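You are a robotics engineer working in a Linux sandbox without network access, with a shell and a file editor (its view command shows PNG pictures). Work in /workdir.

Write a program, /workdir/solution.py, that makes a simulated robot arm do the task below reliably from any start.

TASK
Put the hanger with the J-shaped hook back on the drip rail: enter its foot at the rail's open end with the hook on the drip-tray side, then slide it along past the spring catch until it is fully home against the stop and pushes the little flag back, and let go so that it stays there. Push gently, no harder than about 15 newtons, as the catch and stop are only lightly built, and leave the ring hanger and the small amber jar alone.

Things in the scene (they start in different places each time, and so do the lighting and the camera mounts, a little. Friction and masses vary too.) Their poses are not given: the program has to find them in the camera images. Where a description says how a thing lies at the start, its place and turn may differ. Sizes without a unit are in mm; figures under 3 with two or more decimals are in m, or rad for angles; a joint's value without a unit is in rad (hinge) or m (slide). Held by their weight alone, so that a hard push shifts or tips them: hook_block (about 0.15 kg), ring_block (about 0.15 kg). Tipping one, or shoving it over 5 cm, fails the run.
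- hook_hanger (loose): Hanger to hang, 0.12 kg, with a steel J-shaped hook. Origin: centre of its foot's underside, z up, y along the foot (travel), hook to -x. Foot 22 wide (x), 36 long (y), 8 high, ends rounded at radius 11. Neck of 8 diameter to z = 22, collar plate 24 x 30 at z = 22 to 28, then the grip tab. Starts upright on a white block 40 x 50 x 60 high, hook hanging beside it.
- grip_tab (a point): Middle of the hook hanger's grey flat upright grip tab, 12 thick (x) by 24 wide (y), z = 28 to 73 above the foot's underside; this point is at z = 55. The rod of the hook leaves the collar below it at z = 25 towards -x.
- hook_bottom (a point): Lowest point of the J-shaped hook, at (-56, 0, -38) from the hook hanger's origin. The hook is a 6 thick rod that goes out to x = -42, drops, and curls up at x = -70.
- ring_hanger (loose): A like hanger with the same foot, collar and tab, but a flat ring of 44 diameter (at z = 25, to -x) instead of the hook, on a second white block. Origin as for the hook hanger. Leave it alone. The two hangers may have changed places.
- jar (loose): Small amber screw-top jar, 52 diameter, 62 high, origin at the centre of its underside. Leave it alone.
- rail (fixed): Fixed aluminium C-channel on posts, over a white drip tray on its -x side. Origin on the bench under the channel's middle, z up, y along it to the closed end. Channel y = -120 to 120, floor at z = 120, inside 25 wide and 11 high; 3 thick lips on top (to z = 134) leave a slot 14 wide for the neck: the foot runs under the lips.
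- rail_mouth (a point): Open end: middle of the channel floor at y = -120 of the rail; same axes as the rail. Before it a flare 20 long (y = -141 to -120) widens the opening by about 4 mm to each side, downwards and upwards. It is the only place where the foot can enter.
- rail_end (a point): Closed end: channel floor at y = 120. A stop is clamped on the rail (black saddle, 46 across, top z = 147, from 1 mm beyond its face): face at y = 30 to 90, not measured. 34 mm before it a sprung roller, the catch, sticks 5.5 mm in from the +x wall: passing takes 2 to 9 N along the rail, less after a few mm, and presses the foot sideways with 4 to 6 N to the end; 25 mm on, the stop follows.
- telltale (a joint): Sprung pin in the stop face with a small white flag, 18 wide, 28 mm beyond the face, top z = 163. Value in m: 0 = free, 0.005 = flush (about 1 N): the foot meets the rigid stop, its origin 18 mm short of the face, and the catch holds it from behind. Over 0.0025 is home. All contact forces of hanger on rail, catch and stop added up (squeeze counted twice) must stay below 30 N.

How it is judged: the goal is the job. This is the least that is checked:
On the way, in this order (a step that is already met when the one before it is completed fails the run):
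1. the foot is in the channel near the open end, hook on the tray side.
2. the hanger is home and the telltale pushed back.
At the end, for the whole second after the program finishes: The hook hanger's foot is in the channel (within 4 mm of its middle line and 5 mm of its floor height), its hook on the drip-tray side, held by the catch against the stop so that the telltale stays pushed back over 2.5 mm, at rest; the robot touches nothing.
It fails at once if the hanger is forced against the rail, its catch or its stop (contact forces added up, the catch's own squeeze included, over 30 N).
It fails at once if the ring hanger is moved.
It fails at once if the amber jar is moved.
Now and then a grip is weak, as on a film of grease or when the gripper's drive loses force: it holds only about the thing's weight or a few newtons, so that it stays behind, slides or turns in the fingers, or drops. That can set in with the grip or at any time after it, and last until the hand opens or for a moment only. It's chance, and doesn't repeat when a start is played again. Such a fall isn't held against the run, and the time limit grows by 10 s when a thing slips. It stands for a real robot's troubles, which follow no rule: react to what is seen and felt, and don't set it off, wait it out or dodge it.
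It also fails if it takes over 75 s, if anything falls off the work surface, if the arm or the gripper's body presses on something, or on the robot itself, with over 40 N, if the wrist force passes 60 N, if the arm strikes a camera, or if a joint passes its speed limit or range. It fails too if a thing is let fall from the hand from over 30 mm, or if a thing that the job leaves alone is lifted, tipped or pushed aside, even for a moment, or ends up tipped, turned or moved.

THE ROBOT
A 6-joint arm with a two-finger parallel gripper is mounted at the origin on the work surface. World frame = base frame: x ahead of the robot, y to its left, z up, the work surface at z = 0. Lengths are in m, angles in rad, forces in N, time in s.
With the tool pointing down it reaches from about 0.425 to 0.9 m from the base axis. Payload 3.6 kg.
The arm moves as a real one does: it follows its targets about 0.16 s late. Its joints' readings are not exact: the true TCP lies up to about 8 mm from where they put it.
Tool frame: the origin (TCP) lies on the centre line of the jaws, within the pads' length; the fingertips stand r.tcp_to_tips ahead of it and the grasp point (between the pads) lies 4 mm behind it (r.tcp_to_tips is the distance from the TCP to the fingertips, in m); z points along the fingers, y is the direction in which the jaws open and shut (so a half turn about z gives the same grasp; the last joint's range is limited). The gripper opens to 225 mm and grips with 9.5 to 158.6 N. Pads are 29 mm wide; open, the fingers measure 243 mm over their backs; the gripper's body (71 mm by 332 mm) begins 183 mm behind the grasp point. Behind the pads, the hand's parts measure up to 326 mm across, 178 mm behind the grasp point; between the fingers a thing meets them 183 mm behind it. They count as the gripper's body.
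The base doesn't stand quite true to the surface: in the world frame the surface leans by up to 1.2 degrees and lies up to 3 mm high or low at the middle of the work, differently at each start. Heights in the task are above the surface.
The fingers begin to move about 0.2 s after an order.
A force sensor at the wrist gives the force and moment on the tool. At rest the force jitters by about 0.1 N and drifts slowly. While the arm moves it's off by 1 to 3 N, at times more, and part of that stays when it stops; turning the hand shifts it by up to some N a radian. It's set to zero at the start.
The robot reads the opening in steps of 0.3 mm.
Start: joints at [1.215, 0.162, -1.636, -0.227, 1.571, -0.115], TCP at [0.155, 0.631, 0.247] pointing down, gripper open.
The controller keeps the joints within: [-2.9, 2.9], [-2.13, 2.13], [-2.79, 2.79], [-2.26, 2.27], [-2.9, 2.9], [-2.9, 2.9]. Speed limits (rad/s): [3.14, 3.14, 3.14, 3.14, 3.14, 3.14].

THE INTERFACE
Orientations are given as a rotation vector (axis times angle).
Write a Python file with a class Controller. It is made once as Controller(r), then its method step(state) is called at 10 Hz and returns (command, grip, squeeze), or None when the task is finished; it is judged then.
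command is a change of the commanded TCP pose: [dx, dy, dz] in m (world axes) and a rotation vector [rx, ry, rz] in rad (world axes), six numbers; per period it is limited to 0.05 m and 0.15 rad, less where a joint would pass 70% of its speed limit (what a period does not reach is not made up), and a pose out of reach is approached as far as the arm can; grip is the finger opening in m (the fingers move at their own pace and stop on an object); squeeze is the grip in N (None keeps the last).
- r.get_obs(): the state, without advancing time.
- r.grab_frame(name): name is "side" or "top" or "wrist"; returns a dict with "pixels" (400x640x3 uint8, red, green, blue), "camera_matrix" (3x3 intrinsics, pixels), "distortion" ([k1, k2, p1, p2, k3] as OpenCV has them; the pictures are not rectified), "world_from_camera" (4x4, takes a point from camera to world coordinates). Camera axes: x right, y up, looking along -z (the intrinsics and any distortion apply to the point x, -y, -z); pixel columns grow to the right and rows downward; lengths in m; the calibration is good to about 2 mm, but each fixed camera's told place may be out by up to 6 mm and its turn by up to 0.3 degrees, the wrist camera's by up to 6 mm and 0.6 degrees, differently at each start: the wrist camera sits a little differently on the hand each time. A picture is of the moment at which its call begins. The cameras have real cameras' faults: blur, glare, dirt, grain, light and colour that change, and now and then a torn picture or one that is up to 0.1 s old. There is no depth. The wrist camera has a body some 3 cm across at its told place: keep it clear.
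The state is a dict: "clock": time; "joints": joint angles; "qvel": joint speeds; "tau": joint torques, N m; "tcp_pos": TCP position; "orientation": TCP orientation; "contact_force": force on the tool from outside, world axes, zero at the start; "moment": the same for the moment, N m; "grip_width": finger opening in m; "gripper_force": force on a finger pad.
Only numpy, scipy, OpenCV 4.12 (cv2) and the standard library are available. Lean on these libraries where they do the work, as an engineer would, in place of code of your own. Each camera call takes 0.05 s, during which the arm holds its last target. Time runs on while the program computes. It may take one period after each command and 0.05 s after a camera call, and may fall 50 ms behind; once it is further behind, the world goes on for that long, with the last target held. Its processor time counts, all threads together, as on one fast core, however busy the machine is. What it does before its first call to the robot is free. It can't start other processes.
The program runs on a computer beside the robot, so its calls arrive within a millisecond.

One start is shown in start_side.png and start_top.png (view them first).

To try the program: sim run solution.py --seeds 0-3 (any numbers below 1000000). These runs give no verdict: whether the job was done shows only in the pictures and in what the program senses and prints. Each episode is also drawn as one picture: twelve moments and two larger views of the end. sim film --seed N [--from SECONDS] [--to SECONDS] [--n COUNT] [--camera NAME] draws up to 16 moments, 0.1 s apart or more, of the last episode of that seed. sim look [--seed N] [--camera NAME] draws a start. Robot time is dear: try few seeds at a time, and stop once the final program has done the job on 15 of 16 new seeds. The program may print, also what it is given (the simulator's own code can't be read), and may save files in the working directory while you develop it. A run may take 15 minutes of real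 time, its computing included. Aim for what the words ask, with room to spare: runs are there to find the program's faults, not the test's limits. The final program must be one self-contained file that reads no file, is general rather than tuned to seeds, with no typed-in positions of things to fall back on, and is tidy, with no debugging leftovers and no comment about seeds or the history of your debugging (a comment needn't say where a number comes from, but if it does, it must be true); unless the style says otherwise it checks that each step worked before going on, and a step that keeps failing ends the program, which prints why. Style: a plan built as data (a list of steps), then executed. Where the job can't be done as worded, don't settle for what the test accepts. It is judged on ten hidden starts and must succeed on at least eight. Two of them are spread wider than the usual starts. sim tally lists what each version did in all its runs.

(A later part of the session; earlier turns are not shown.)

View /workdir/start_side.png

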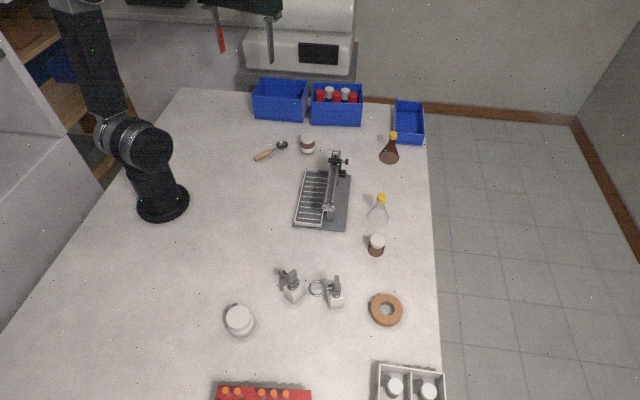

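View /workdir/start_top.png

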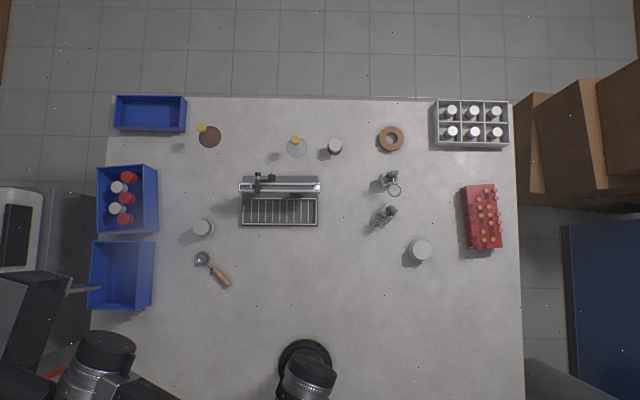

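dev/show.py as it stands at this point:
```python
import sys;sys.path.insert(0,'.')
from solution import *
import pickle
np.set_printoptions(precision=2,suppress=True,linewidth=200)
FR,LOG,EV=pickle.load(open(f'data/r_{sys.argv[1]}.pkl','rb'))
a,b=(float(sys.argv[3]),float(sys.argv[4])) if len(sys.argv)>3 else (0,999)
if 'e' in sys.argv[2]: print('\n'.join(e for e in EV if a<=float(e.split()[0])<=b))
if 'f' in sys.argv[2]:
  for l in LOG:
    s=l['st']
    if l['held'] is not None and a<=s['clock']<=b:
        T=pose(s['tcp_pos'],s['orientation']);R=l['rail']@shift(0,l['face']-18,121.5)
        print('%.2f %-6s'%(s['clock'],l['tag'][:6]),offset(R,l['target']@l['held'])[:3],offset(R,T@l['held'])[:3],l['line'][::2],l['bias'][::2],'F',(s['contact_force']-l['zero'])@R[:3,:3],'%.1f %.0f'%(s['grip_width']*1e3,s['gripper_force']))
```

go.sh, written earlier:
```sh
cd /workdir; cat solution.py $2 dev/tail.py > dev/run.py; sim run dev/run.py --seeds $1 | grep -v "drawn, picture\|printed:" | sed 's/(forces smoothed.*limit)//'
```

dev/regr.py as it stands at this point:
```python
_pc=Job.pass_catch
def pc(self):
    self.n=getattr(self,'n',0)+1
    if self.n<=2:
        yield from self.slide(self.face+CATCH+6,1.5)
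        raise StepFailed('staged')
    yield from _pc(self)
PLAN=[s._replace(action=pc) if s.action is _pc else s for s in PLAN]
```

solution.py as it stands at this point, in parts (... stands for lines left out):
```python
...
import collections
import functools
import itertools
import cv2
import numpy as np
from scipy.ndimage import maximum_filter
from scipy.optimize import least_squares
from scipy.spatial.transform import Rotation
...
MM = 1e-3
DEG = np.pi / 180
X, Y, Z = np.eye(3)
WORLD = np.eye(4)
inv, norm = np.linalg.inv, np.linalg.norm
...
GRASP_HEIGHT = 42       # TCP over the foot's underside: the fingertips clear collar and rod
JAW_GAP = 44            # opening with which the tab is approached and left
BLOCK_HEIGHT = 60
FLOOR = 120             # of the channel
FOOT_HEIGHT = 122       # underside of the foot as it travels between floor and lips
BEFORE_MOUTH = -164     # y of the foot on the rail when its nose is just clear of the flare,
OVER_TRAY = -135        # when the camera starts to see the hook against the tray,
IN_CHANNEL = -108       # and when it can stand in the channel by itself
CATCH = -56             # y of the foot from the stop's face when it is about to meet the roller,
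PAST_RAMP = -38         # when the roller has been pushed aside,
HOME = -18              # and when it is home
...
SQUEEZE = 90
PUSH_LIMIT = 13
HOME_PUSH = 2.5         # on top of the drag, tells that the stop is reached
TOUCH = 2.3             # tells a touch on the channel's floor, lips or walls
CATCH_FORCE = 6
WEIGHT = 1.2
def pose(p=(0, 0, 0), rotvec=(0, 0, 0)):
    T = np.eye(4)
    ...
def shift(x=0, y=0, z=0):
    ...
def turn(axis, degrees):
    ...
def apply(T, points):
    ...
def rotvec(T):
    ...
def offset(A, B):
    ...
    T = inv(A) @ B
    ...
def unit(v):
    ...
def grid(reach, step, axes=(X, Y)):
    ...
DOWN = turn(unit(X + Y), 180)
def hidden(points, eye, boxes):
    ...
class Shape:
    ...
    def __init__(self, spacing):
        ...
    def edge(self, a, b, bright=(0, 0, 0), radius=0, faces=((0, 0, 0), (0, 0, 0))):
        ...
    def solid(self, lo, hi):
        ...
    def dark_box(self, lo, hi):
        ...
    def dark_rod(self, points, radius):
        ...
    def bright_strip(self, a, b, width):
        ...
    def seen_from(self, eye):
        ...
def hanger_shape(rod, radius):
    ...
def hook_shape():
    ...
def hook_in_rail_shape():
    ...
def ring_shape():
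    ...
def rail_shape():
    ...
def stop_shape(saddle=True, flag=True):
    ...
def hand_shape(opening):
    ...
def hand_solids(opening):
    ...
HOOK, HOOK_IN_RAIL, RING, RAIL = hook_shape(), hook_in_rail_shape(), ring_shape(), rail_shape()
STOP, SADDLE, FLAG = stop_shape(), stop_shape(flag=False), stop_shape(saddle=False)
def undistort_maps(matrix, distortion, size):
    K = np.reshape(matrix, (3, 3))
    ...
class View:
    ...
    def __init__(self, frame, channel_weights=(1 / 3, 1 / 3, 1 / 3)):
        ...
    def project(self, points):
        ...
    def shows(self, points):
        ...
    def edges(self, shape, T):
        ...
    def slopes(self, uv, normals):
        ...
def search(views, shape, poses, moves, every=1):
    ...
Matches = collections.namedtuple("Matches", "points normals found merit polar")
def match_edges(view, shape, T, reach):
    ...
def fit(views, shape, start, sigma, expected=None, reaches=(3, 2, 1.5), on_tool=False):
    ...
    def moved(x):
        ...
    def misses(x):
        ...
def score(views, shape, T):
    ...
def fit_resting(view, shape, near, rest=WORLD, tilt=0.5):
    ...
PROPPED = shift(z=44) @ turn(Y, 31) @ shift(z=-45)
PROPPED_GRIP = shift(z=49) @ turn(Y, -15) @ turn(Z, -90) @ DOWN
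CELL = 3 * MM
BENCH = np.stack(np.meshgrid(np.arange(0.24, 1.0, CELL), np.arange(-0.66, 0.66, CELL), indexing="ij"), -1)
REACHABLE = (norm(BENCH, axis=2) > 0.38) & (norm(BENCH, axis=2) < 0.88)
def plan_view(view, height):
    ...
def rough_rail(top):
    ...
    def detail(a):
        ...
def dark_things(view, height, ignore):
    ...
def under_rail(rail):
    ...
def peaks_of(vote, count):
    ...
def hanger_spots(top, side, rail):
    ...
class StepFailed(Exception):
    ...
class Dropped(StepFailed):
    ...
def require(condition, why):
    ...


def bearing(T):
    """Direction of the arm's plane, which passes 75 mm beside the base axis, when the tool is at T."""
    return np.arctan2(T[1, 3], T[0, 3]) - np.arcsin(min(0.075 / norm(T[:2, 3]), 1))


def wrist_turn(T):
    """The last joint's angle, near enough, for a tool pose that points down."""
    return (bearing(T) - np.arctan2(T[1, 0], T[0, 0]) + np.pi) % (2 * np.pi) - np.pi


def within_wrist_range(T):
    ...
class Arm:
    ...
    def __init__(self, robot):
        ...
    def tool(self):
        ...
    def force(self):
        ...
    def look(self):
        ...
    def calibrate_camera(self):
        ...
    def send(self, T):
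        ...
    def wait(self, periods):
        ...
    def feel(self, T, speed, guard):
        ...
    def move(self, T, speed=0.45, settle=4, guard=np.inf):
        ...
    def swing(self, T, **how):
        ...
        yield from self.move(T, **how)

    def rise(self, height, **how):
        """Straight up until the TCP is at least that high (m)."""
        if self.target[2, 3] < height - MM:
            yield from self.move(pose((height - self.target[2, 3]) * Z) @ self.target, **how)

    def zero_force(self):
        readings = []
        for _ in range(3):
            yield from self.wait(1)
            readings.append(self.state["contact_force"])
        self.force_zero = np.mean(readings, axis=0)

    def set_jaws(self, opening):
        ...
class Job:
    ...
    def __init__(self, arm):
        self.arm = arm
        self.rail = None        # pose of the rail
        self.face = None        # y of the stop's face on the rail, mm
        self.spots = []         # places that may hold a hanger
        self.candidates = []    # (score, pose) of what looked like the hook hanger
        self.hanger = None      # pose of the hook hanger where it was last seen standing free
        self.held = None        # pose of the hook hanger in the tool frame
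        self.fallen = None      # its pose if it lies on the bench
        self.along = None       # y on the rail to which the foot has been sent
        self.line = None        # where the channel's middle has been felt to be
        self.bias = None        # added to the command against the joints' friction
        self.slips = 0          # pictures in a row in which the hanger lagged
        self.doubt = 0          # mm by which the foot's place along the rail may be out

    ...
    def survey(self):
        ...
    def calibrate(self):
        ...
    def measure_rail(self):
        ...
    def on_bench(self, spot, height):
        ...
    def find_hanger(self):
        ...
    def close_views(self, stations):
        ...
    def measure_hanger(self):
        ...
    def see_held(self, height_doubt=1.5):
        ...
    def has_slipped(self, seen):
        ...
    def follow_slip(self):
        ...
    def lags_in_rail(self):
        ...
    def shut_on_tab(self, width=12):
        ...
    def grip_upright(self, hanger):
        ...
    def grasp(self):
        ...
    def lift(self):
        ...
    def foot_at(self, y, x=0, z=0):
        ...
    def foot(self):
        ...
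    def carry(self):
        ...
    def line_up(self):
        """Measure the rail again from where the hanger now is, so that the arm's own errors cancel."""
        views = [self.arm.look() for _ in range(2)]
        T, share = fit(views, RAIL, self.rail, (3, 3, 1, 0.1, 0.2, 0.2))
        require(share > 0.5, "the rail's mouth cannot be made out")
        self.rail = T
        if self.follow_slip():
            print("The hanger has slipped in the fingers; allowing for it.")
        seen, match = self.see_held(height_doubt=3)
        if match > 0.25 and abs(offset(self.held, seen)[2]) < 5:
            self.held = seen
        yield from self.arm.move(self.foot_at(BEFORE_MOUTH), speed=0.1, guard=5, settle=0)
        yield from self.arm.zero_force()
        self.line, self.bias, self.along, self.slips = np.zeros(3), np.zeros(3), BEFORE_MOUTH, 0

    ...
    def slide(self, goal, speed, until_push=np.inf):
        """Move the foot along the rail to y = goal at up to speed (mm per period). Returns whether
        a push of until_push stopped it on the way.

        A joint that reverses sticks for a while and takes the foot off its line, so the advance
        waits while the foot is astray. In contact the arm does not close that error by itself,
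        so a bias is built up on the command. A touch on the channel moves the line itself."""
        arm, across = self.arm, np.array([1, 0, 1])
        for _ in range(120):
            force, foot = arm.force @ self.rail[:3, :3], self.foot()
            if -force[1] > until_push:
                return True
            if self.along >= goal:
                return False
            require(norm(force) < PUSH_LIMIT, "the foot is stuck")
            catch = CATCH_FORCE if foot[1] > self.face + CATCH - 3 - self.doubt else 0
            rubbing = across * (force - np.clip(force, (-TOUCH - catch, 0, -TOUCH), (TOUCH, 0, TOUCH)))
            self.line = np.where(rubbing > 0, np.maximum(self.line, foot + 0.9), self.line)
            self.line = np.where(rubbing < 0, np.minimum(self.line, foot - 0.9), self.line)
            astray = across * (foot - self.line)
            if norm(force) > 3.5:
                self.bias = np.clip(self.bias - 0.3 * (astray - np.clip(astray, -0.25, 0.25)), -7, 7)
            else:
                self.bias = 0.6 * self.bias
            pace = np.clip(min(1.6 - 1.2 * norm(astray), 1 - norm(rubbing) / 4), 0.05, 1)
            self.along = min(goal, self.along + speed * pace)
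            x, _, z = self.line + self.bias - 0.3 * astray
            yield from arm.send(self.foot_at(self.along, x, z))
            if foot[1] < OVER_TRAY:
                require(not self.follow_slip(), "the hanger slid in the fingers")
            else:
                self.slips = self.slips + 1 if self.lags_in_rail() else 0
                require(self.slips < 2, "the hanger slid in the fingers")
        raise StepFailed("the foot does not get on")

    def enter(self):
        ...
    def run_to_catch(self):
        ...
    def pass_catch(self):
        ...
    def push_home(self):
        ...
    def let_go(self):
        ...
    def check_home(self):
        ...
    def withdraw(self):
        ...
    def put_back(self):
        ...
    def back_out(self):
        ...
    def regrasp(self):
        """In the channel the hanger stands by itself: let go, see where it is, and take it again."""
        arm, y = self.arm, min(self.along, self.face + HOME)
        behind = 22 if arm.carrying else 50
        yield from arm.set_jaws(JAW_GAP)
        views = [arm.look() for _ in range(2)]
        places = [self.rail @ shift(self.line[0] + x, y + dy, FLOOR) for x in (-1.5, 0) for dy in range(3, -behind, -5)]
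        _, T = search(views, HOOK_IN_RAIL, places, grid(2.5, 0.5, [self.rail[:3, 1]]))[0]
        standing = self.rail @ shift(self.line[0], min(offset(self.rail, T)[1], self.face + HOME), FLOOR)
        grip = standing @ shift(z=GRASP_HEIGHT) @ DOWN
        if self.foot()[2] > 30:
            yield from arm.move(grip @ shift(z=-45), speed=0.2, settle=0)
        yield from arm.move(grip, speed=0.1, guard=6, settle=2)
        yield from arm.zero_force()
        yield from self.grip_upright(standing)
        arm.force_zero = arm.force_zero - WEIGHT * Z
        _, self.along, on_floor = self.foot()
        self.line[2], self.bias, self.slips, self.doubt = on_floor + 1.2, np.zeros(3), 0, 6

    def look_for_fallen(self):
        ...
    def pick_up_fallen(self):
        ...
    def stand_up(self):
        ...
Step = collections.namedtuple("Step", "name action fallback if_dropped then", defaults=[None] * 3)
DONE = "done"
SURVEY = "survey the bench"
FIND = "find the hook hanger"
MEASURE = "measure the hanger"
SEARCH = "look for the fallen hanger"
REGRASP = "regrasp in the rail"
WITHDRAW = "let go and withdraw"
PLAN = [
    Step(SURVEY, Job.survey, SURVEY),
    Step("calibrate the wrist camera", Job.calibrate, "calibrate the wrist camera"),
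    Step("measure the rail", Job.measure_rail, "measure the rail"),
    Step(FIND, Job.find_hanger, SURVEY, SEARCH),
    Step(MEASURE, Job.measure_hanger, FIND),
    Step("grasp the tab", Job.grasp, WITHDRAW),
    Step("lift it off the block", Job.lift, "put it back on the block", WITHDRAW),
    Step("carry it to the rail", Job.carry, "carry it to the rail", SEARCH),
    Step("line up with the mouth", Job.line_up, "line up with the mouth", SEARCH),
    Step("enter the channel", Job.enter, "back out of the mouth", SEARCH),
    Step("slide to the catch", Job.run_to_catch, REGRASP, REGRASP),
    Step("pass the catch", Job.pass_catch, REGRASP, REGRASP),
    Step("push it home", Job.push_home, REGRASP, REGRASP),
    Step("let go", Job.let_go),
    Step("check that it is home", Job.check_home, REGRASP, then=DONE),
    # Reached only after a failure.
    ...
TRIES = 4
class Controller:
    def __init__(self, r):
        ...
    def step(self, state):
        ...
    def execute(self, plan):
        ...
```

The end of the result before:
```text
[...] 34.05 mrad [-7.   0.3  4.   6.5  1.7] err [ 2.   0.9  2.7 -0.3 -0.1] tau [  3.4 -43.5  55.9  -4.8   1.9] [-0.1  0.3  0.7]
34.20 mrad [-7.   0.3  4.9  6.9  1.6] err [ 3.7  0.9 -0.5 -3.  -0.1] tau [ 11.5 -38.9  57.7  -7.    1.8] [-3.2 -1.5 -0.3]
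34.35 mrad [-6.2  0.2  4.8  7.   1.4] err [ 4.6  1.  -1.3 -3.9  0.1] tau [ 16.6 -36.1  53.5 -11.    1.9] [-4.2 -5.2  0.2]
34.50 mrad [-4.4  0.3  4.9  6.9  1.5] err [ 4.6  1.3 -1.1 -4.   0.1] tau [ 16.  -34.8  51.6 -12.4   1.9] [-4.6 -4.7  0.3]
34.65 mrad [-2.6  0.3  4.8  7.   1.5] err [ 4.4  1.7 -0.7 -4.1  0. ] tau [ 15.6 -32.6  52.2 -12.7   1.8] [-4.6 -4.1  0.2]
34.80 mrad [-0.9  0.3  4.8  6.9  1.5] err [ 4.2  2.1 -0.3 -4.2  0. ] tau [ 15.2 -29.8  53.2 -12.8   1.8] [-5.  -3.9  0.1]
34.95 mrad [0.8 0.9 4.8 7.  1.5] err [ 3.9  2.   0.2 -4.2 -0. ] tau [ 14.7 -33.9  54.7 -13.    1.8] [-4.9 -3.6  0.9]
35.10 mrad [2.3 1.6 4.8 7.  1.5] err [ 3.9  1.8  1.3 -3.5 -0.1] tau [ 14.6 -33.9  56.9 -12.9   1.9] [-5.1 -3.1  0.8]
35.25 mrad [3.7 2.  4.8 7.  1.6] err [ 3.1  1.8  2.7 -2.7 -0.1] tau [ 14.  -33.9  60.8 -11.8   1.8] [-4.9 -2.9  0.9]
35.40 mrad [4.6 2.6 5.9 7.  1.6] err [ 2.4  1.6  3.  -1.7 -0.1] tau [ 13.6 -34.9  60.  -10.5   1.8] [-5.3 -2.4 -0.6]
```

```bash
cd /workdir && cp solution.py dev/sol_v4.py && python3 - <<'E'
s=open('solution.py').read()
def rep(a,b):
    global s
    assert s.count(a)==1,(s.count(a),a)
    s=s.replace(a,b)
rep('''def wrist_turn(T):''','''def raised(T, mm):
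    """The tool pose T raised a little by the shoulder alone. In a straight lift the wrist works against
    the shoulder, and for as long as friction holds the shoulder the tool would go the wrong way."""
    shoulder, ahead = shift(z=280), np.array([np.cos(bearing(T)), np.sin(bearing(T)), 0])
    return shoulder @ pose(rotvec=np.cross(ahead, Z) * mm * MM / (T[:3, 3] @ ahead)) @ inv(shoulder) @ T


def wrist_turn(T):''')
rep('''    def zero_force(self):''','''    def arrive(self):
        """Wait until the arm stands still at its target, for small errors are closed only slowly."""
        for _ in range(25):
            yield from self.wait(1)
            if norm(offset(self.tool, self.target)[:3]) < 0.5 and norm(self.state["qvel"]) < 0.006:
                break

    def zero_force(self):''')
rep('''        self.line = None        # where the channel's middle has been felt to be
''','''        self.level = None       # height of the straight path on which it is sent, from FOOT_HEIGHT
        self.line = None        # where the channel's middle has been felt to be
''')
rep('''        self.line, self.bias, self.along, self.slips = np.zeros(3), np.zeros(3), BEFORE_MOUTH, 0
''','''        self.along, self.level, self.line, self.bias, self.slips = BEFORE_MOUTH, 0, np.zeros(3), np.zeros(3), 0
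''')
rep('arm.send(self.foot_at(self.along, x, z))','arm.send(raised(self.foot_at(self.along, x, self.level), z - self.level))')
rep('''        yield from arm.move(grip, speed=0.1, guard=6, settle=2)
        yield from arm.zero_force()
        yield from self.grip_upright(standing)
        arm.force_zero = arm.force_zero - WEIGHT * Z
        _, self.along, on_floor = self.foot()
        self.line[2], self.bias, self.slips, self.doubt = on_floor + 1.2, np.zeros(3), 0, 6
''','''        yield from arm.move(grip, speed=0.1, guard=6, settle=0)
        yield from arm.arrive()
        yield from arm.send(arm.tool)  # so that no joint creeps on once the foot is held on the floor
        yield from arm.zero_force()
        yield from self.grip_upright(standing)
        arm.force_zero = arm.force_zero - WEIGHT * Z
        x, self.along, self.level = self.foot()
        self.held = inv(arm.target) @ self.rail @ shift(x, self.along, FOOT_HEIGHT + self.level)
        self.line, self.bias, self.slips, self.doubt = np.array([x, 0, self.level + 1.5]), np.zeros(3), 0, 6
        yield from arm.send(raised(arm.target, 1.5))
        yield from arm.arrive()
''')
rep('TRIES = 4','TRIES = 5')
open('solution.py','w').write(s)
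E
python3 - <<'E'
import sys,pickle;sys.path.insert(0,'/workdir')
from solution import *
np.set_printoptions(precision=4,suppress=True,linewidth=200)
x,q0,T0=pickle.load(open('/workdir/data/kin.pkl','rb'))
def fk(q):
    T=np.eye(4)
    for i,d in enumerate(q-q0): w,p=unit(x[6*i:6*i+3]),x[6*i+3:6*i+6];T=T@pose(p)@pose(rotvec=w*d)@pose(-p)
    return T@T0
LOG=pickle.load(open('/workdir/data/r_07173.pkl','rb'))[1]
l=[l for l in LOG if l['st']['clock']>32.6][0];q=np.array(l['st']['joints']);T=fk(q)
print(least_squares(lambda qq:offset(raised(T,1.5),fk(qq)),q).x-q,(raised(T,1.5)-T)[:3,3])
print([round(norm(l['st']['qvel']),4) for l in LOG if 31<l['st']['clock']<33.2])
E
```

```text
[-0.     -0.0021  0.      0.      0.     -0.    ] [ 0.0003 -0.      0.0015]
[np.float64(0.0172), np.float64(0.0016), np.float64(0.0016), np.float64(0.0196), np.float64(0.0488), np.float64(0.0327), np.float64(0.0232), np.float64(0.0198), np.float64(0.0145), np.float64(0.0119), np.float64(0.0081), np.float64(0.0029), np.float64(0.0035), np.float64(0.0046), np.float64(0.0058), np.float64(0.0054), np.float64(0.0014), np.float64(0.002), np.float64(0.0018), np.float64(0.0024)]
```

```bash
cd /workdir && sed -i 's/self.face+CATCH+6,/self.face+CATCH+(6 if self.n==1 else 14),/' dev/regr.py && bash dev/go.sh 106,104,2 dev/regr.py | cut -c1-700 | sed 's/array//g'
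```

```text
seed 106: ran (54.05 s, 1.4 s of it while the program computed)
  peaks : {'wrist_N': 8.0, 'joint_speed': 0.38}
    26.4 s, pass the catch: staged.
    31.6 s, pass the catch: staged.
    The hanger is home: the flag stands 6.0 mm back.
    ID 07173 | max|F| (([-5.55, -5.86, -3.42]), ([0.24, 0.34, 1.81]), ([ 0.36,  0.  , -0.53])) | survey@0.0 calibr@0.6 measur@3.9 find t@4.1 measur@5.8 grasp @9.3 lift i@11.6 carry @12.4 line u@15.4 enter @16.5 slide @20.5 pass t@25.0 regras@26.4 slide @30.6 pass t@30.6 regras@31.6 slide @39.1 pass t@39.1 push i@46.3 let go@50.1 check @52.5
seed 104: ran (48.28 s, 1.12 s of it while the program computed)
  peaks : {'wrist_N': 8.85, 'joint_speed': 0.28}
    23.1 s, pass the catch: staged.
    30.2 s, pass the catch: staged.
    The hanger is home: the flag stands 4.5 mm back.
    ID 65228 | max|F| (([-5.9 , -6.27, -5.32]), ([0.86, 0.22, 1.9 ]), ([ 0.15,  0.  , -0.76])) | survey@0.0 calibr@0.6 measur@3.3 find t@3.5 measur@5.1 grasp @7.8 lift i@10.1 carry @11.0 line u@14.3 enter @15.4 slide @19.4 pass t@22.5 regras@23.1 slide @28.5 pass t@28.5 regras@30.2 slide @35.9 pass t@35.9 push i@42.1 let go@44.3 check @46.6
seed 2: ran (49.1 s, 1.05 s of it while the program computed)
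  peaks : {'wrist_N': 9.04, 'joint_speed': 0.28}
    24.1 s, pass the catch: staged.
    31.4 s, pass the catch: staged.
    The hanger is home: the flag stands 6.2 mm back.
    ID 62644 | max|F| (([-5.64, -7.03, -5.22]), ([0.4 , 0.34, 1.43]), ([-0.11,  0.  , -0.58])) | survey@0.0 calibr@0.6 measur@3.3 find t@3.5 measur@5.2 grasp @8.0 lift i@10.2 carry @11.1 line u@14.7 enter @15.8 slide @19.8 pass t@23.4 regras@24.1 slide @29.6 pass t@29.6 regras@31.4 slide @36.9 pass t@36.9 push i@43.5 let go@45.2 check @47.5
3 run
```

```bash
cd /workdir && python3 dev/show.py 07173 f 31.4 41 | cut -c1-130; echo; python3 dev/show.py 65228 f 23 31 | cut -c1-130
```

```text
31.45 pass t [  0.33 -24.46   0.09] [  0.04 -29.92  -0.14] [ 0.  -0.5] [-0.01  0.06] F [-4.84 -3.69  0.32] 11.7 90
31.60 pass t [  0.36 -23.99   0.1 ] [ -0.08 -28.41  -0.17] [ 0.  -0.5] [-0.01  0.06] F [-5.02 -3.12  0.58] 11.7 90
31.75 regras [  0.36 -23.99   0.1 ] [ -0.13 -27.69  -0.18] [ 0.  -0.5] [-0.01  0.06] F [-5.08 -2.74  0.56] 11.7 90
31.85 regras [  0.36 -23.99   0.1 ] [ -0.14 -27.58  -0.17] [ 0.  -0.5] [-0.01  0.06] F [-5.19 -2.59  0.36] 11.7 90
31.95 regras [  0.36 -23.99   0.1 ] [ -0.1  -27.03  -0.12] [ 0.  -0.5] [-0.01  0.06] F [ 0.07 -0.13  2.42] 20.0 0
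32.05 regras [  0.36 -23.99   0.1 ] [ -0.19 -25.99  -0.14] [ 0.  -0.5] [-0.01  0.06] F [-0.2  -0.11  1.9 ] 32.9 0
32.15 regras [  0.36 -23.99   0.1 ] [ -0.26 -25.02  -0.15] [ 0.  -0.5] [-0.01  0.06] F [ 0.11 -0.    0.95] 42.3 0
32.25 regras [  0.36 -23.99   0.1 ] [ -0.31 -24.38  -0.15] [ 0.  -0.5] [-0.01  0.06] F [-0.01 -0.21  1.1 ] 43.8 0
32.35 regras [  0.36 -23.99   0.1 ] [ -0.35 -24.    -0.17] [ 0.  -0.5] [-0.01  0.06] F [ 0.   -0.19  1.11] 44.0 0
32.55 regras [  0.29 -24.99  -0.17] [ -0.36 -23.77  -0.16] [ 0.  -0.5] [-0.01  0.06] F [-0.37 -0.12  1.18] 44.0 0
32.65 regras [  0.14 -27.2   -0.75] [  0.25 -23.77   0.43] [ 0.  -0.5] [-0.01  0.06] F [0.1  0.26 1.8 ] 44.0 0
32.75 regras [ -0.02 -29.41  -1.34] [  0.33 -23.78   0.5 ] [ 0.  -0.5] [-0.01  0.06] F [-0.15  1.44  1.43] 44.0 0
32.85 regras [ -0.09 -30.42  -1.6 ] [  0.44 -25.41   0.51] [ 0.  -0.5] [-0.01  0.06] F [-0.5   0.27  1.33] 44.0 0
32.95 regras [ -0.09 -30.42  -1.6 ] [  0.6  -27.48   0.53] [ 0.  -0.5] [-0.01  0.06] F [-0.17 -0.5   1.33] 44.0 0
33.05 regras [ -0.09 -30.42  -1.6 ] [  0.71 -28.81   0.56] [ 0.  -0.5] [-0.01  0.06] F [ 0.08 -0.43  1.12] 44.0 0
33.15 regras [ -0.09 -30.42  -1.6 ] [  0.73 -29.52   0.45] [ 0.  -0.5] [-0.01  0.06] F [-0.09 -0.42  1.95] 44.0 0
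33.25 regras [ -0.09 -30.42  -1.6 ] [  0.59 -29.91  -0.3 ] [ 0.  -0.5] [-0.01  0.06] F [-0.06 -0.65  1.1 ] 44.0 0
33.35 regras [ -0.09 -30.42  -1.6 ] [  0.49 -30.11  -0.76] [ 0.  -0.5] [-0.01  0.06] F [ 0.   -0.22  1.18] 44.0 0
33.45 regras [ -0.09 -30.42  -1.6 ] [  0.42 -30.2   -1.02] [ 0.  -0.5] [-0.01  0.06] F [-0.07  0.04  1.21] 44.0 0
33.55 regras [ -0.09 -30.42  -1.6 ] [  0.41 -30.31  -1.12] [ 0.  -0.5] [-0.01  0.06] F [0.03 0.21 1.24] 44.0 0
33.65 regras [ -0.09 -30.42  -1.6 ] [  0.37 -30.56  -1.19] [ 0.  -0.5] [-0.01  0.06] F [-0.03  0.07  0.95] 44.0 0
33.75 regras [ -0.09 -30.42  -1.6 ] [  0.37 -30.55  -1.2 ] [ 0.  -0.5] [-0.01  0.06] F [-0.13 -0.05  1.42] 44.0 0
33.85 regras [ -0.09 -30.42  -1.6 ] [  0.37 -30.56  -1.2 ] [ 0.  -0.5] [-0.01  0.06] F [ 0.08 -0.15  1.27] 44.0 0
33.95 regras [ -0.09 -30.42  -1.6 ] [  0.37 -30.55  -1.21] [ 0.  -0.5] [-0.01  0.06] F [-0.24 -0.09  1.34] 44.0 0
34.05 regras [ -0.09 -30.42  -1.6 ] [  0.37 -30.55  -1.21] [ 0.  -0.5] [-0.01  0.06] F [-0.08  0.05  1.45] 44.0 0
34.15 regras [ -0.09 -30.42  -1.6 ] [  0.37 -30.55  -1.2 ] [ 0.  -0.5] [-0.01  0.06] F [-0.11 -0.06  1.19] 44.0 0
34.25 regras [ -0.09 -30.42  -1.6 ] [  0.37 -30.55  -1.21] [ 0.  -0.5] [-0.01  0.06] F [0.09 0.14 1.42] 44.0 0
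34.35 regras [ -0.09 -30.42  -1.6 ] [  0.36 -30.56  -1.21] [ 0.  -0.5] [-0.01  0.06] F [-0.08  0.21  1.36] 44.0 0
34.45 regras [ -0.09 -30.42  -1.6 ] [  0.36 -30.56  -1.21] [ 0.  -0.5] [-0.01  0.06] F [-0.02  0.13  1.19] 44.0 0
34.55 regras [ -0.09 -30.42  -1.6 ] [  0.38 -30.56  -1.19] [ 0.  -0.5] [-0.01  0.06] F [-0.06  0.03  1.3 ] 44.0 0
34.65 regras [ -0.09 -30.42  -1.6 ] [  0.37 -30.56  -1.2 ] [ 0.  -0.5] [-0.01  0.06] F [-0.09  0.13  1.28] 44.0 0
34.75 regras [ -0.09 -30.42  -1.6 ] [  0.36 -30.56  -1.21] [ 0.  -0.5] [-0.01  0.06] F [-0.17  0.11  1.58] 44.0 0
34.85 regras [ -0.09 -30.42  -1.6 ] [  0.38 -30.55  -1.21] [ 0.  -0.5] [-0.01  0.06] F [-0.17  0.05  1.17] 44.0 0
34.95 regras [ -0.09 -30.42  -1.6 ] [  0.37 -30.56  -1.21] [ 0.  -0.5] [-0.01  0.06] F [-0.08 -0.19  1.33] 44.0 0
35.05 regras [ -0.09 -30.42  -1.6 ] [  0.37 -30.55  -1.21] [ 0.  -0.5] [-0.01  0.06] F [-0.13 -0.03  1.22] 44.0 0
35.15 regras [ -0.09 -30.42  -1.6 ] [  0.36 -30.55  -1.21] [ 0.  -0.5] [-0.01  0.06] F [-0.2  -0.11  1.47] 44.0 0
35.25 regras [ -0.09 -30.42  -1.6 ] [  0.37 -30.55  -1.21] [ 0.  -0.5] [-0.01  0.06] F [ 0.28 -0.11  1.35] 44.0 0
35.35 regras [ -0.09 -30.42  -1.6 ] [  0.36 -30.56  -1.2 ] [ 0.  -0.5] [-0.01  0.06] F [-0.16  0.16  1.44] 44.0 0
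35.45 regras [ -0.09 -30.42  -1.6 ] [  0.37 -30.56  -1.21] [ 0.  -0.5] [-0.01  0.06] F [-0.04  0.06  1.22] 44.0 0
35.55 regras [ -0.09 -30.42  -1.6 ] [  0.37 -30.56  -1.2 ] [ 0.  -0.5] [-0.01  0.06] F [-0.2   0.01  1.32] 44.0 0
35.65 regras [  0.37 -30.56  -1.2 ] [  0.36 -30.56  -1.21] [ 0.  -0.5] [-0.01  0.06] F [-0.21 -0.11  1.19] 44.0 0
35.75 regras [  0.37 -30.56  -1.2 ] [  0.38 -30.56  -1.21] [ 0.  -0.5] [-0.01  0.06] F [0.07 0.04 1.32] 44.0 0
35.85 regras [  0.37 -30.56  -1.2 ] [  0.37 -30.56  -1.21] [ 0.  -0.5] [-0.01  0.06] F [-0.09  0.15  1.31] 44.0 0
35.95 regras [  0.37 -30.56  -1.2 ] [  0.37 -30.55  -1.2 ] [ 0.  -0.5] [-0.01  0.06] F [-0.32 -0.03  1.38] 44.0 0
36.05 regras [  0.37 -30.56  -1.2 ] [  0.37 -30.55  -1.21] [ 0.  -0.5] [-0.01  0.06] F [ 0.09 -0.05 -0.2 ] 44.0 0
36.15 regras [  0.37 -30.56  -1.2 ] [  0.37 -30.55  -1.2 ] [ 0.  -0.5] [-0.01  0.06] F [-0.11  0.2   0.27] 44.0 0
36.25 regras [  0.37 -30.56  -1.2 ] [  0.36 -30.57  -1.21] [ 0.  -0.5] [-0.01  0.06] F [-0.11 -0.11 -0.4 ] 35.8 0
36.35 regras [  0.37 -30.56  -1.2 ] [  0.38 -30.55  -1.2 ] [ 0.  -0.5] [-0.01  0.06] F [ 0.07 -0.08 -0.44] 22.9 0
36.45 regras [  0.37 -30.56  -1.2 ] [  0.29 -30.84  -1.31] [ 0.  -0.5] [-0.01  0.06] F [-4.08 -0.86 -0.33] 11.7 90
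36.55 regras [  0.37 -30.56  -1.2 ] [  0.27 -31.13  -1.51] [ 0.  -0.5] [-0.01  0.06] F [-4.93 -0.57  0.8 ] 11.7 90
36.65 regras [  0.72 -30.52  -0.  ] [  0.25 -31.14  -1.82] [ 0.36 -0.5 ] [0. 0.] F [-4.81 -0.21  2.16] 11.7 90
36.75 regras [  0.72 -30.52  -0.  ] [  0.26 -31.14  -1.8 ] [ 0.36 -0.5 ] [0. 0.] F [-4.89 -0.15  2.07] 11.7 90
36.85 regras [  0.72 -30.52  -0.  ] [  0.25 -31.13  -1.82] [ 0.36 -0.5 ] [0. 0.] F [-4.82 -0.02  2.05] 11.7 90
36.95 regras [  0.72 -30.52  -0.  ] [  0.25 -31.14  -1.82] [ 0.36 -0.5 ] [0. 0.] F [-4.95 -0.07  1.99] 11.7 90
37.05 regras [  0.72 -30.52  -0.  ] [  0.26 -31.14  -1.8 ] [ 0.36 -0.5 ] [0. 0.] F [-4.8  -0.22  2.08] 11.7 90
37.15 regras [  0.72 -30.52  -0.  ] [  0.25 -31.14  -1.8 ] [ 0.36 -0.5 ] [0. 0.] F [-4.84  0.    2.17] 11.7 90
37.25 regras [  0.72 -30.52  -0.  ] [  0.26 -31.15  -1.8 ] [ 0.36 -0.5 ] [0. 0.] F [-4.92 -0.21  2.26] 11.7 90
37.35 regras [  0.72 -30.52  -0.  ] [  0.27 -31.15  -1.79] [ 0.36 -0.5 ] [0. 0.] F [-4.8   0.05  2.16] 11.7 90
37.45 regras [  0.72 -30.52  -0.  ] [  0.26 -31.14  -1.8 ] [ 0.36 -0.5 ] [0. 0.] F [-4.82 -0.12  2.03] 11.7 90
37.55 regras [  0.72 -30.52  -0.  ] [  0.25 -31.15  -1.75] [ 0.36 -0.5 ] [0. 0.] F [-5.66 -0.66 -1.17] 11.7 90
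37.65 regras [  0.72 -30.52  -0.  ] [  0.36 -31.19  -1.3 ] [ 0.36 -0.5 ] [0. 0.] F [-4.81 -2.13 -0.73] 11.7 90
37.75 regras [  0.72 -30.52  -0.  ] [  0.39 -31.2   -1.17] [ 0.36 -0.5 ] [0. 0.] F [-4.66 -2.15 -0.86] 11.7 90
37.85 regras [  0.72 -30.52  -0.  ] [  0.4  -31.18  -1.15] [ 0.36 -0.5 ] [0. 0.] F [-4.85 -1.97 -1.31] 11.7 90
37.95 regras [  0.72 -30.52  -0.  ] [  0.39 -31.19  -1.15] [ 0.36 -0.5 ] [0. 0.] F [-4.84 -1.8  -1.28] 11.7 90
38.05 regras [  0.72 -30.52  -0.  ] [  0.39 -31.19  -1.16] [ 0.36 -0.5 ] [0. 0.] F [-4.92 -1.98 -1.34] 11.7 90
38.15 regras [  0.72 -30.52  -0.  ] [  0.39 -31.19  -1.15] [ 0.36 -0.5 ] [0. 0.] F [-4.69 -1.96 -1.32] 11.7 90
38.25 regras [  0.72 -30.52  -0.  ] [  0.39 -31.19  -1.16] [ 0.36 -0.5 ] [0. 0.] F [-4.78 -1.89 -1.15] 11.7 90
38.35 regras [  0.72 -30.52  -0.  ] [  0.4  -31.19  -1.14] [ 0.36 -0.5 ] [0. 0.] F [-5.03 -2.13 -1.35] 11.7 90
38.45 regras [  0.72 -30.52  -0.  ] [  0.4  -31.2   -1.14] [ 0.36 -0.5 ] [0. 0.] F [-4.97 -1.94 -1.15] 11.7 90
38.55 regras [  0.72 -30.52  -0.  ] [  0.39 -31.19  -1.15] [ 0.36 -0.5 ] [0. 0.] F [-4.91 -1.93 -1.37] 11.7 90
38.65 regras [  0.72 -30.52  -0.  ] [  0.4  -31.19  -1.15] [ 0.36 -0.5 ] [0. 0.] F [-4.77 -1.78 -1.33] 11.7 90
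38.75 regras [  0.72 -30.52  -0.  ] [  0.39 -31.18  -1.15] [ 0.36 -0.5 ] [0. 0.] F [-5.04 -2.01 -1.14] 11.7 90
38.85 regras [  0.72 -30.52  -0.  ] [  0.39 -31.18  -1.15] [ 0.36 -0.5 ] [0. 0.] F [-4.85 -1.8  -1.22] 11.7 90
38.95 regras [  0.72 -30.52  -0.  ] [  0.4  -31.19  -1.14] [ 0.36 -0.5 ] [0. 0.] F [-4.83 -1.91 -1.08] 11.7 90
39.05 regras [  0.72 -30.52  -0.  ] [  0.4  -31.19  -1.14] [ 0.36 -0.5 ] [0. 0.] F [-4.78 -2.01 -1.25] 11.7 90
39.15 regras [  0.72 -30.52  -0.  ] [  0.39 -31.18  -1.15] [ 0.36 -0.5 ] [0. 0.] F [-4.93 -1.89 -1.24] 11.7 90
39.25 pass t [  0.85 -30.19   0.61] [  0.39 -31.19  -1.16] [ 0.36 -0.5 ] [0.   0.27] F [-4.91 -1.97 -1.2 ] 11.7 90
39.40 pass t [  0.92 -29.88   0.89] [  0.41 -31.2   -1.05] [ 0.36 -0.5 ] [0.   0.54] F [-4.75 -2.11 -1.76] 11.7 90
39.55 pass t [  0.96 -29.37   1.1 ] [  0.59 -31.18  -0.37] [ 0.36 -0.5 ] [0.   0.79] F [-5.07 -2.   -0.96] 11.7 90
39.70 pass t [  0.87 -27.87   0.93] [  0.63 -31.18  -0.18] [ 0.36 -0.5 ] [0.   0.82] F [-5.16 -2.07 -0.53] 11.7 90
39.85 pass t [  0.84 -26.37   0.87] [  0.63 -31.18  -0.17] [ 0.36 -0.5 ] [-0.01  0.82] F [-4.94 -2.21 -0.52] 11.7 90
40.00 pass t [  0.83 -24.87   0.87] [  0.59 -30.64  -0.17] [ 0.36 -0.5 ] [-0.01  0.82] F [-5.06 -3.91  0.56] 11.7 90
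40.15 pass t [  0.84 -23.37   0.87] [  0.49 -29.22  -0.19] [ 0.36 -0.5 ] [-0.01  0.82] F [-5.   -3.49  0.27] 11.7 90
40.30 pass t [  0.87 -21.87   0.88] [  0.38 -27.67  -0.2 ] [ 0.36 -0.5 ] [-0.01  0.82] F [-4.92 -2.67  0.29] 11.7 90
40.45 pass t [  0.9  -20.37   0.88] [  0.26 -26.05  -0.23] [ 0.36 -0.5 ] [-0.01  0.82] F [-5.13 -2.22  0.34] 11.7 90
40.60 pass t [  0.94 -19.98   0.89] [  0.15 -24.56  -0.23] [ 0.36 -0.5 ] [-0.01  0.82] F [-4.85 -1.61  0.36] 11.7 90
40.75 pass t [  0.98 -19.38   0.89] [  0.09 -23.86  -0.26] [ 0.36 -0.5 ] [-0.01  0.82] F [-5.17 -1.66  0.25] 11.7 90
40.90 pass t [  1.01 -18.78   0.9 ] [  0.03 -23.26  -0.26] [ 0.36 -0.5 ] [-0.01  0.83] F [-5.16 -1.77  0.44] 11.7 90

23.11 pass t [ -0.07 -32.     0.45] [ -0.17 -33.75   0.2 ] [0. 0.] [0. 0.] F [-3.99 -4.45 -0.06] 11.7 90
23.26 regras [ -0.07 -32.     0.45] [ -0.14 -32.36   0.19] [0. 0.] [0. 0.] F [-4.35 -3.73  0.35] 11.7 90
23.36 regras [ -0.07 -32.     0.45] [ -0.15 -32.08   0.18] [0. 0.] [0. 0.] F [-4.44 -3.91  0.21] 11.7 90
23.46 regras [ -0.07 -32.     0.45] [  0.4  -31.7    0.78] [0. 0.] [0. 0.] F [ 0.03 -0.17  1.58] 20.0 0
23.56 regras [ -0.07 -32.     0.45] [  0.56 -31.61   0.95] [0. 0.] [0. 0.] F [ 0.25 -0.21  1.24] 32.9 0
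23.66 regras [ -0.07 -32.     0.45] [  0.57 -31.6    0.96] [0. 0.] [0. 0.] F [0.14 0.06 1.09] 42.3 0
23.76 regras [ -0.07 -32.     0.45] [  0.56 -31.6    0.95] [0. 0.] [0. 0.] F [-0.05  0.24  0.9 ] 43.8 0
23.86 regras [ -0.07 -32.     0.45] [  0.56 -31.6    0.95] [0. 0.] [0. 0.] F [-0.17 -0.07  1.08] 44.0 0
24.06 regras [ -0.04 -32.92  -0.15] [  0.56 -31.58   0.96] [0. 0.] [0. 0.] F [-0.09 -0.17  0.89] 44.0 0
24.16 regras [ -0.   -33.83  -0.76] [  0.55 -31.59   0.95] [0. 0.] [0. 0.] F [0.05 0.04 1.05] 44.0 0
24.26 regras [ -0.   -33.83  -0.76] [  0.56 -31.59   0.95] [0. 0.] [0. 0.] F [-0.03 -0.1   0.98] 44.0 0
24.36 regras [ -0.   -33.83  -0.76] [  0.75 -31.4    1.08] [0. 0.] [0. 0.] F [-0.32  0.37  0.9 ] 44.0 0
24.46 regras [ -0.   -33.83  -0.76] [  1.63 -31.73   1.46] [0. 0.] [0. 0.] F [0.18 0.3  1.08] 44.0 0
24.56 regras [ -0.   -33.83  -0.76] [  1.67 -32.34   1.16] [0. 0.] [0. 0.] F [0.13 0.47 1.38] 44.0 0
24.66 regras [ -0.   -33.83  -0.76] [  0.94 -33.02   0.24] [0. 0.] [0. 0.] F [0.13 0.17 1.16] 44.0 0
24.76 regras [ -0.   -33.83  -0.76] [  0.56 -33.4   -0.27] [0. 0.] [0. 0.] F [ 0.27 -0.09  1.05] 44.0 0
24.86 regras [ -0.   -33.83  -0.76] [  0.36 -33.62  -0.55] [0. 0.] [0. 0.] F [ 0.01 -0.3   1.26] 44.0 0
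24.96 regras [  0.36 -33.62  -0.55] [  0.24 -33.71  -0.7 ] [0. 0.] [0. 0.] F [-0.14 -0.13  1.03] 44.0 0
25.06 regras [  0.36 -33.62  -0.55] [  0.24 -33.68  -0.7 ] [0. 0.] [0. 0.] F [0.14 0.09 1.18] 44.0 0
25.16 regras [  0.36 -33.62  -0.55] [  0.24 -33.64  -0.69] [0. 0.] [0. 0.] F [ 0.04 -0.17  0.96] 44.0 0
25.26 regras [  0.36 -33.62  -0.55] [  0.24 -33.65  -0.69] [0. 0.] [0. 0.] F [-0.09 -0.02  1.25] 44.0 0
25.36 regras [  0.36 -33.62  -0.55] [  0.23 -33.65  -0.69] [0. 0.] [0. 0.] F [-0.03 -0.03  0.02] 44.0 0
25.46 regras [  0.36 -33.62  -0.55] [  0.24 -33.64  -0.68] [0. 0.] [0. 0.] F [ 0.06  0.02 -0.05] 44.0 0
25.56 regras [  0.36 -33.62  -0.55] [  0.24 -33.65  -0.68] [0. 0.] [0. 0.] F [ 0.05  0.2  -0.36] 35.8 0
25.66 regras [  0.36 -33.62  -0.55] [  0.24 -33.65  -0.68] [0. 0.] [0. 0.] F [-0.25  0.14 -0.22] 22.9 0
25.76 regras [  0.36 -33.62  -0.55] [  0.15 -33.71  -0.8 ] [0. 0.] [0. 0.] F [-1.95 -3.67 -3.19] 11.7 89
25.86 regras [  0.36 -33.62  -0.55] [  0.2  -33.69  -0.73] [0. 0.] [0. 0.] F [-4.08 -2.57 -0.81] 11.7 89
25.96 regras [  0.59 -33.34   0.  ] [  0.01 -33.55  -1.7 ] [ 0.2 -0.5] [0. 0.] F [-4.29 -2.41  0.49] 11.7 89
26.06 regras [  0.59 -33.34   0.  ] [  0.03 -33.54  -1.69] [ 0.2 -0.5] [0. 0.] F [-4.15 -2.46  0.36] 11.7 89
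26.16 regras [  0.59 -33.34   0.  ] [  0.02 -33.55  -1.69] [ 0.2 -0.5] [0. 0.] F [-4.19 -2.31  0.4 ] 11.7 89
26.26 regras [  0.59 -33.34   0.  ] [  0.02 -33.56  -1.7 ] [ 0.2 -0.5] [0. 0.] F [-4.27 -2.48  0.4 ] 11.7 89
26.36 regras [  0.59 -33.34   0.  ] [  0.03 -33.56  -1.69] [ 0.2 -0.5] [0. 0.] F [-4.24 -2.44  0.51] 11.7 89
26.46 regras [  0.59 -33.34   0.  ] [  0.03 -33.55  -1.69] [ 0.2 -0.5] [0. 0.] F [-4.27 -2.31  0.4 ] 11.7 89
26.56 regras [  0.59 -33.34   0.  ] [  0.02 -33.56  -1.7 ] [ 0.2 -0.5] [0. 0.] F [-4.34 -2.31  0.49] 11.7 89
26.66 regras [  0.59 -33.34   0.  ] [  0.15 -33.53  -1.21] [ 0.2 -0.5] [0. 0.] F [-4.31 -2.77 -0.9 ] 11.7 89
26.76 regras [  0.59 -33.34   0.  ] [  0.22 -33.49  -0.89] [ 0.2 -0.5] [0. 0.] F [-4.33 -2.83 -0.95] 11.7 89
26.86 regras [  0.59 -33.34   0.  ] [  0.24 -33.48  -0.83] [ 0.2 -0.5] [0. 0.] F [-4.29 -2.69 -1.15] 11.7 89
26.96 regras [  0.59 -33.34   0.  ] [  0.24 -33.48  -0.81] [ 0.2 -0.5] [0. 0.] F [-4.34 -2.86 -0.89] 11.7 89
27.06 regras [  0.59 -33.34   0.  ] [  0.25 -33.48  -0.8 ] [ 0.2 -0.5] [0. 0.] F [-4.43 -2.78 -1.16] 11.7 89
27.16 regras [  0.59 -33.34   0.  ] [  0.26 -33.49  -0.81] [ 0.2 -0.5] [0. 0.] F [-4.44 -2.76 -1.1 ] 11.7 89
27.26 regras [  0.59 -33.34   0.  ] [  0.24 -33.49  -0.82] [ 0.2 -0.5] [0. 0.] F [-4.27 -2.83 -1.13] 11.7 89
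27.36 regras [  0.59 -33.34   0.  ] [  0.26 -33.49  -0.8 ] [ 0.2 -0.5] [0. 0.] F [-4.44 -2.83 -0.95] 11.7 89
27.46 regras [  0.59 -33.34   0.  ] [  0.25 -33.48  -0.81] [ 0.2 -0.5] [0. 0.] F [-4.24 -2.86 -1.11] 11.7 89
27.56 regras [  0.59 -33.34   0.  ] [  0.24 -33.48  -0.81] [ 0.2 -0.5] [0. 0.] F [-4.41 -2.69 -0.83] 11.7 89
27.66 regras [  0.59 -33.34   0.  ] [  0.23 -33.49  -0.82] [ 0.2 -0.5] [0. 0.] F [-4.22 -2.93 -1.03] 11.7 89
27.76 regras [  0.59 -33.34   0.  ] [  0.24 -33.49  -0.82] [ 0.2 -0.5] [0. 0.] F [-4.22 -2.82 -0.95] 11.7 89
27.86 regras [  0.59 -33.34   0.  ] [  0.25 -33.48  -0.81] [ 0.2 -0.5] [0. 0.] F [-4.09 -2.83 -1.23] 11.7 89
27.96 regras [  0.59 -33.34   0.  ] [  0.24 -33.48  -0.82] [ 0.2 -0.5] [0. 0.] F [-4.21 -2.87 -0.82] 11.7 89
28.06 regras [  0.59 -33.34   0.  ] [  0.25 -33.49  -0.81] [ 0.2 -0.5] [0. 0.] F [-4.27 -3.02 -1.21] 11.7 89
28.16 regras [  0.59 -33.34   0.  ] [  0.25 -33.49  -0.81] [ 0.2 -0.5] [0. 0.] F [-4.24 -3.   -0.92] 11.7 89
28.26 regras [  0.59 -33.34   0.  ] [  0.25 -33.48  -0.81] [ 0.2 -0.5] [0. 0.] F [-4.3  -2.82 -1.11] 11.7 89
28.36 regras [  0.59 -33.34   0.  ] [  0.24 -33.5   -0.82] [ 0.2 -0.5] [0. 0.] F [-4.39 -2.79 -1.19] 11.7 89
28.46 regras [  0.59 -33.34   0.  ] [  0.26 -33.48  -0.8 ] [ 0.2 -0.5] [0. 0.] F [-4.37 -3.17 -1.03] 11.7 89
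28.56 pass t [  0.68 -32.35   0.41] [  0.26 -33.49  -0.8 ] [ 0.2 -0.5] [0.   0.16] F [-4.04 -2.96 -1.21] 11.7 89
28.71 pass t [  0.72 -31.37   0.58] [  0.25 -33.48  -0.81] [ 0.2 -0.5] [0.   0.33] F [-4.53 -2.8  -1.06] 11.7 89
28.86 pass t [  0.77 -30.42   0.75] [  0.24 -33.49  -0.81] [ 0.2 -0.5] [0.  0.5] F [-4.24 -2.94 -0.98] 11.7 89
29.01 pass t [  0.81 -29.46   0.92] [  0.25 -33.49  -0.81] [ 0.2 -0.5] [0.   0.67] F [-4.34 -2.85 -1.12] 11.7 89
29.16 pass t [  0.85 -28.51   1.09] [  0.15 -33.27  -0.8 ] [ 0.2 -0.5] [0.   0.84] F [-4.24 -4.18 -0.08] 11.7 89
29.31 pass t [  0.92 -27.54   1.25] [ -0.21 -32.52  -0.83] [ 0.2 -0.5] [0. 1.] F [-4.18 -3.65  0.  ] 11.7 89
29.46 pass t [  1.12 -26.78   1.43] [ -0.58 -31.7   -0.84] [ 0.2 -0.5] [0.05 1.17] F [-4.39 -3.31 -0.25] 11.7 89
29.61 pass t [  1.44 -26.43   1.61] [ -0.88 -31.06  -0.85] [ 0.2 -0.5] [0.21 1.35] F [-4.38 -2.73 -0.23] 11.7 89
29.76 pass t [  1.82 -26.34   1.8 ] [ -0.99 -30.78  -0.84] [ 0.2 -0.5] [0.45 1.53] F [-3.7  -2.92 -0.15] 11.7 89
29.91 pass t [  2.18 -26.24   1.97] [ -0.36 -30.29  -0.12] [ 0.2 -0.5] [0.73 1.71] F [-4.55 -2.46 -1.01] 11.7 89
30.06 pass t [  2.03 -24.89   1.75] [  0.03 -30.04   0.33] [ 0.2 -0.5] [0.83 1.71] F [-4.79 -3.14 -0.56] 11.7 89
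30.21 pass t [  1.87 -23.7    1.6 ] [  0.22 -28.91   0.93] [ 0.2 -0.5] [0.83 1.68] F [-4.93 -2.83 -0.73] 11.7 89
30.36 regras [  1.87 -23.7    1.6 ] [ -0.1  -27.88   1.05] [ 0.2 -0.5] [0.83 1.68] F [-4.86 -2.95 -5.34] 11.7 89
30.46 regras [  1.87 -23.7    1.6 ] [ -0.2  -27.7    1.03] [ 0.2 -0.5] [0.83 1.68] F [-4.7  -3.05 -6.  ] 11.7 89
30.56 regras [  1.87 -23.7    1.6 ] [  1.2  -26.58   2.53] [ 0.2 -0.5] [0.83 1.68] F [0.33 0.17 2.4 ] 20.0 0
30.66 regras [  1.87 -23.7    1.6 ] [  2.   -25.43   2.84] [ 0.2 -0.5] [0.83 1.68] F [0.11 0.07 1.65] 32.9 0
30.76 regras [  1.87 -23.7    1.6 ] [  2.09 -24.6    2.42] [ 0.2 -0.5] [0.83 1.68] F [-0.02  0.08  1.41] 42.3 0
30.86 regras [  1.87 -23.7    1.6 ] [  2.08 -24.05   2.09] [ 0.2 -0.5] [0.83 1.68] F [0.12 0.25 1.02] 43.8 0
30.96 regras [  1.87 -23.7    1.6 ] [  2.08 -23.72   1.9 ] [ 0.2 -0.5] [0.83 1.68] F [-0.12  0.12  1.02] 44.0 0
```

```bash
cd /workdir && python3 - <<'E'
s=open('solution.py').read()
a='''        for _ in range(25):
            yield from self.wait(1)
            if norm(offset(self.tool, self.target)[:3]) < 0.5 and'''
b='''        for _ in range(15):
            yield from self.wait(1)
            if norm(offset(self.tool, self.target)[:3]) < 0.8 and'''
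assert a in s
s=s.replace(a,b).replace('"""Wait until the arm stands still at its target, for small errors are closed only slowly."""','"""Give the arm up to 1.5 s to come to rest at its target: it closes small errors only slowly."""')
open('solution.py','w').write(s)
E
awk 'length>120' solution.py; sim run solution.py --seeds 110-115 | grep -v "printed:" | sed 's/(forces smoothed.*limit)//' | cut -c1-250
```

```text
seed 110: ran (35.0 s, 1.75 s of it while the program computed)
  peaks : {'wrist_N': 8.85, 'joint_speed': 0.32}
    The hanger is home: the flag stands 5.3 mm back.
seed 111: ran (44.37 s, 1.72 s of it while the program computed)
  peaks : {'wrist_N': 12.44, 'joint_speed': 0.38}
    25.7 s, slide to the catch: the foot is stuck.
    The hanger is home: the flag stands 4.8 mm back.
seed 112: ran (33.99 s, 2.04 s of it while the program computed)
  peaks : {'wrist_N': 8.73, 'joint_speed': 0.27}
    The hanger is home: the flag stands 5.0 mm back.
seed 113: ran (45.43 s, 2.18 s of it while the program computed)
  peaks : {'wrist_N': 9.44, 'joint_speed': 0.44}
    13.9 s, carry it to the rail: the hanger has left the fingers.
    15.7 s, look for the fallen hanger: it is still on its block.
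    The hanger is home: the flag stands 5.0 mm back.
seed 114: ran (37.73 s, 2.38 s of it while the program computed)
  peaks : {'wrist_N': 9.6, 'joint_speed': 0.4}
    The hanger is home: the flag stands 5.0 mm back.
seed 115: ran (33.66 s, 1.26 s of it while the program computed)
  peaks : {'wrist_N': 8.3, 'joint_speed': 0.34}
    The hanger is home: the flag stands 4.5 mm back.
seed 110 drawn, picture: /workdir/pics/film_102_110.png
seed 111 drawn, picture: /workdir/pics/film_102_111.png
seed 112 drawn, picture: /workdir/pics/film_102_112.png
seed 113 drawn, picture: /workdir/pics/film_102_113.png
seed 114 drawn, picture: /workdir/pics/film_102_114.png
seed 115 drawn, picture: /workdir/pics/film_102_115.png
6 run
```

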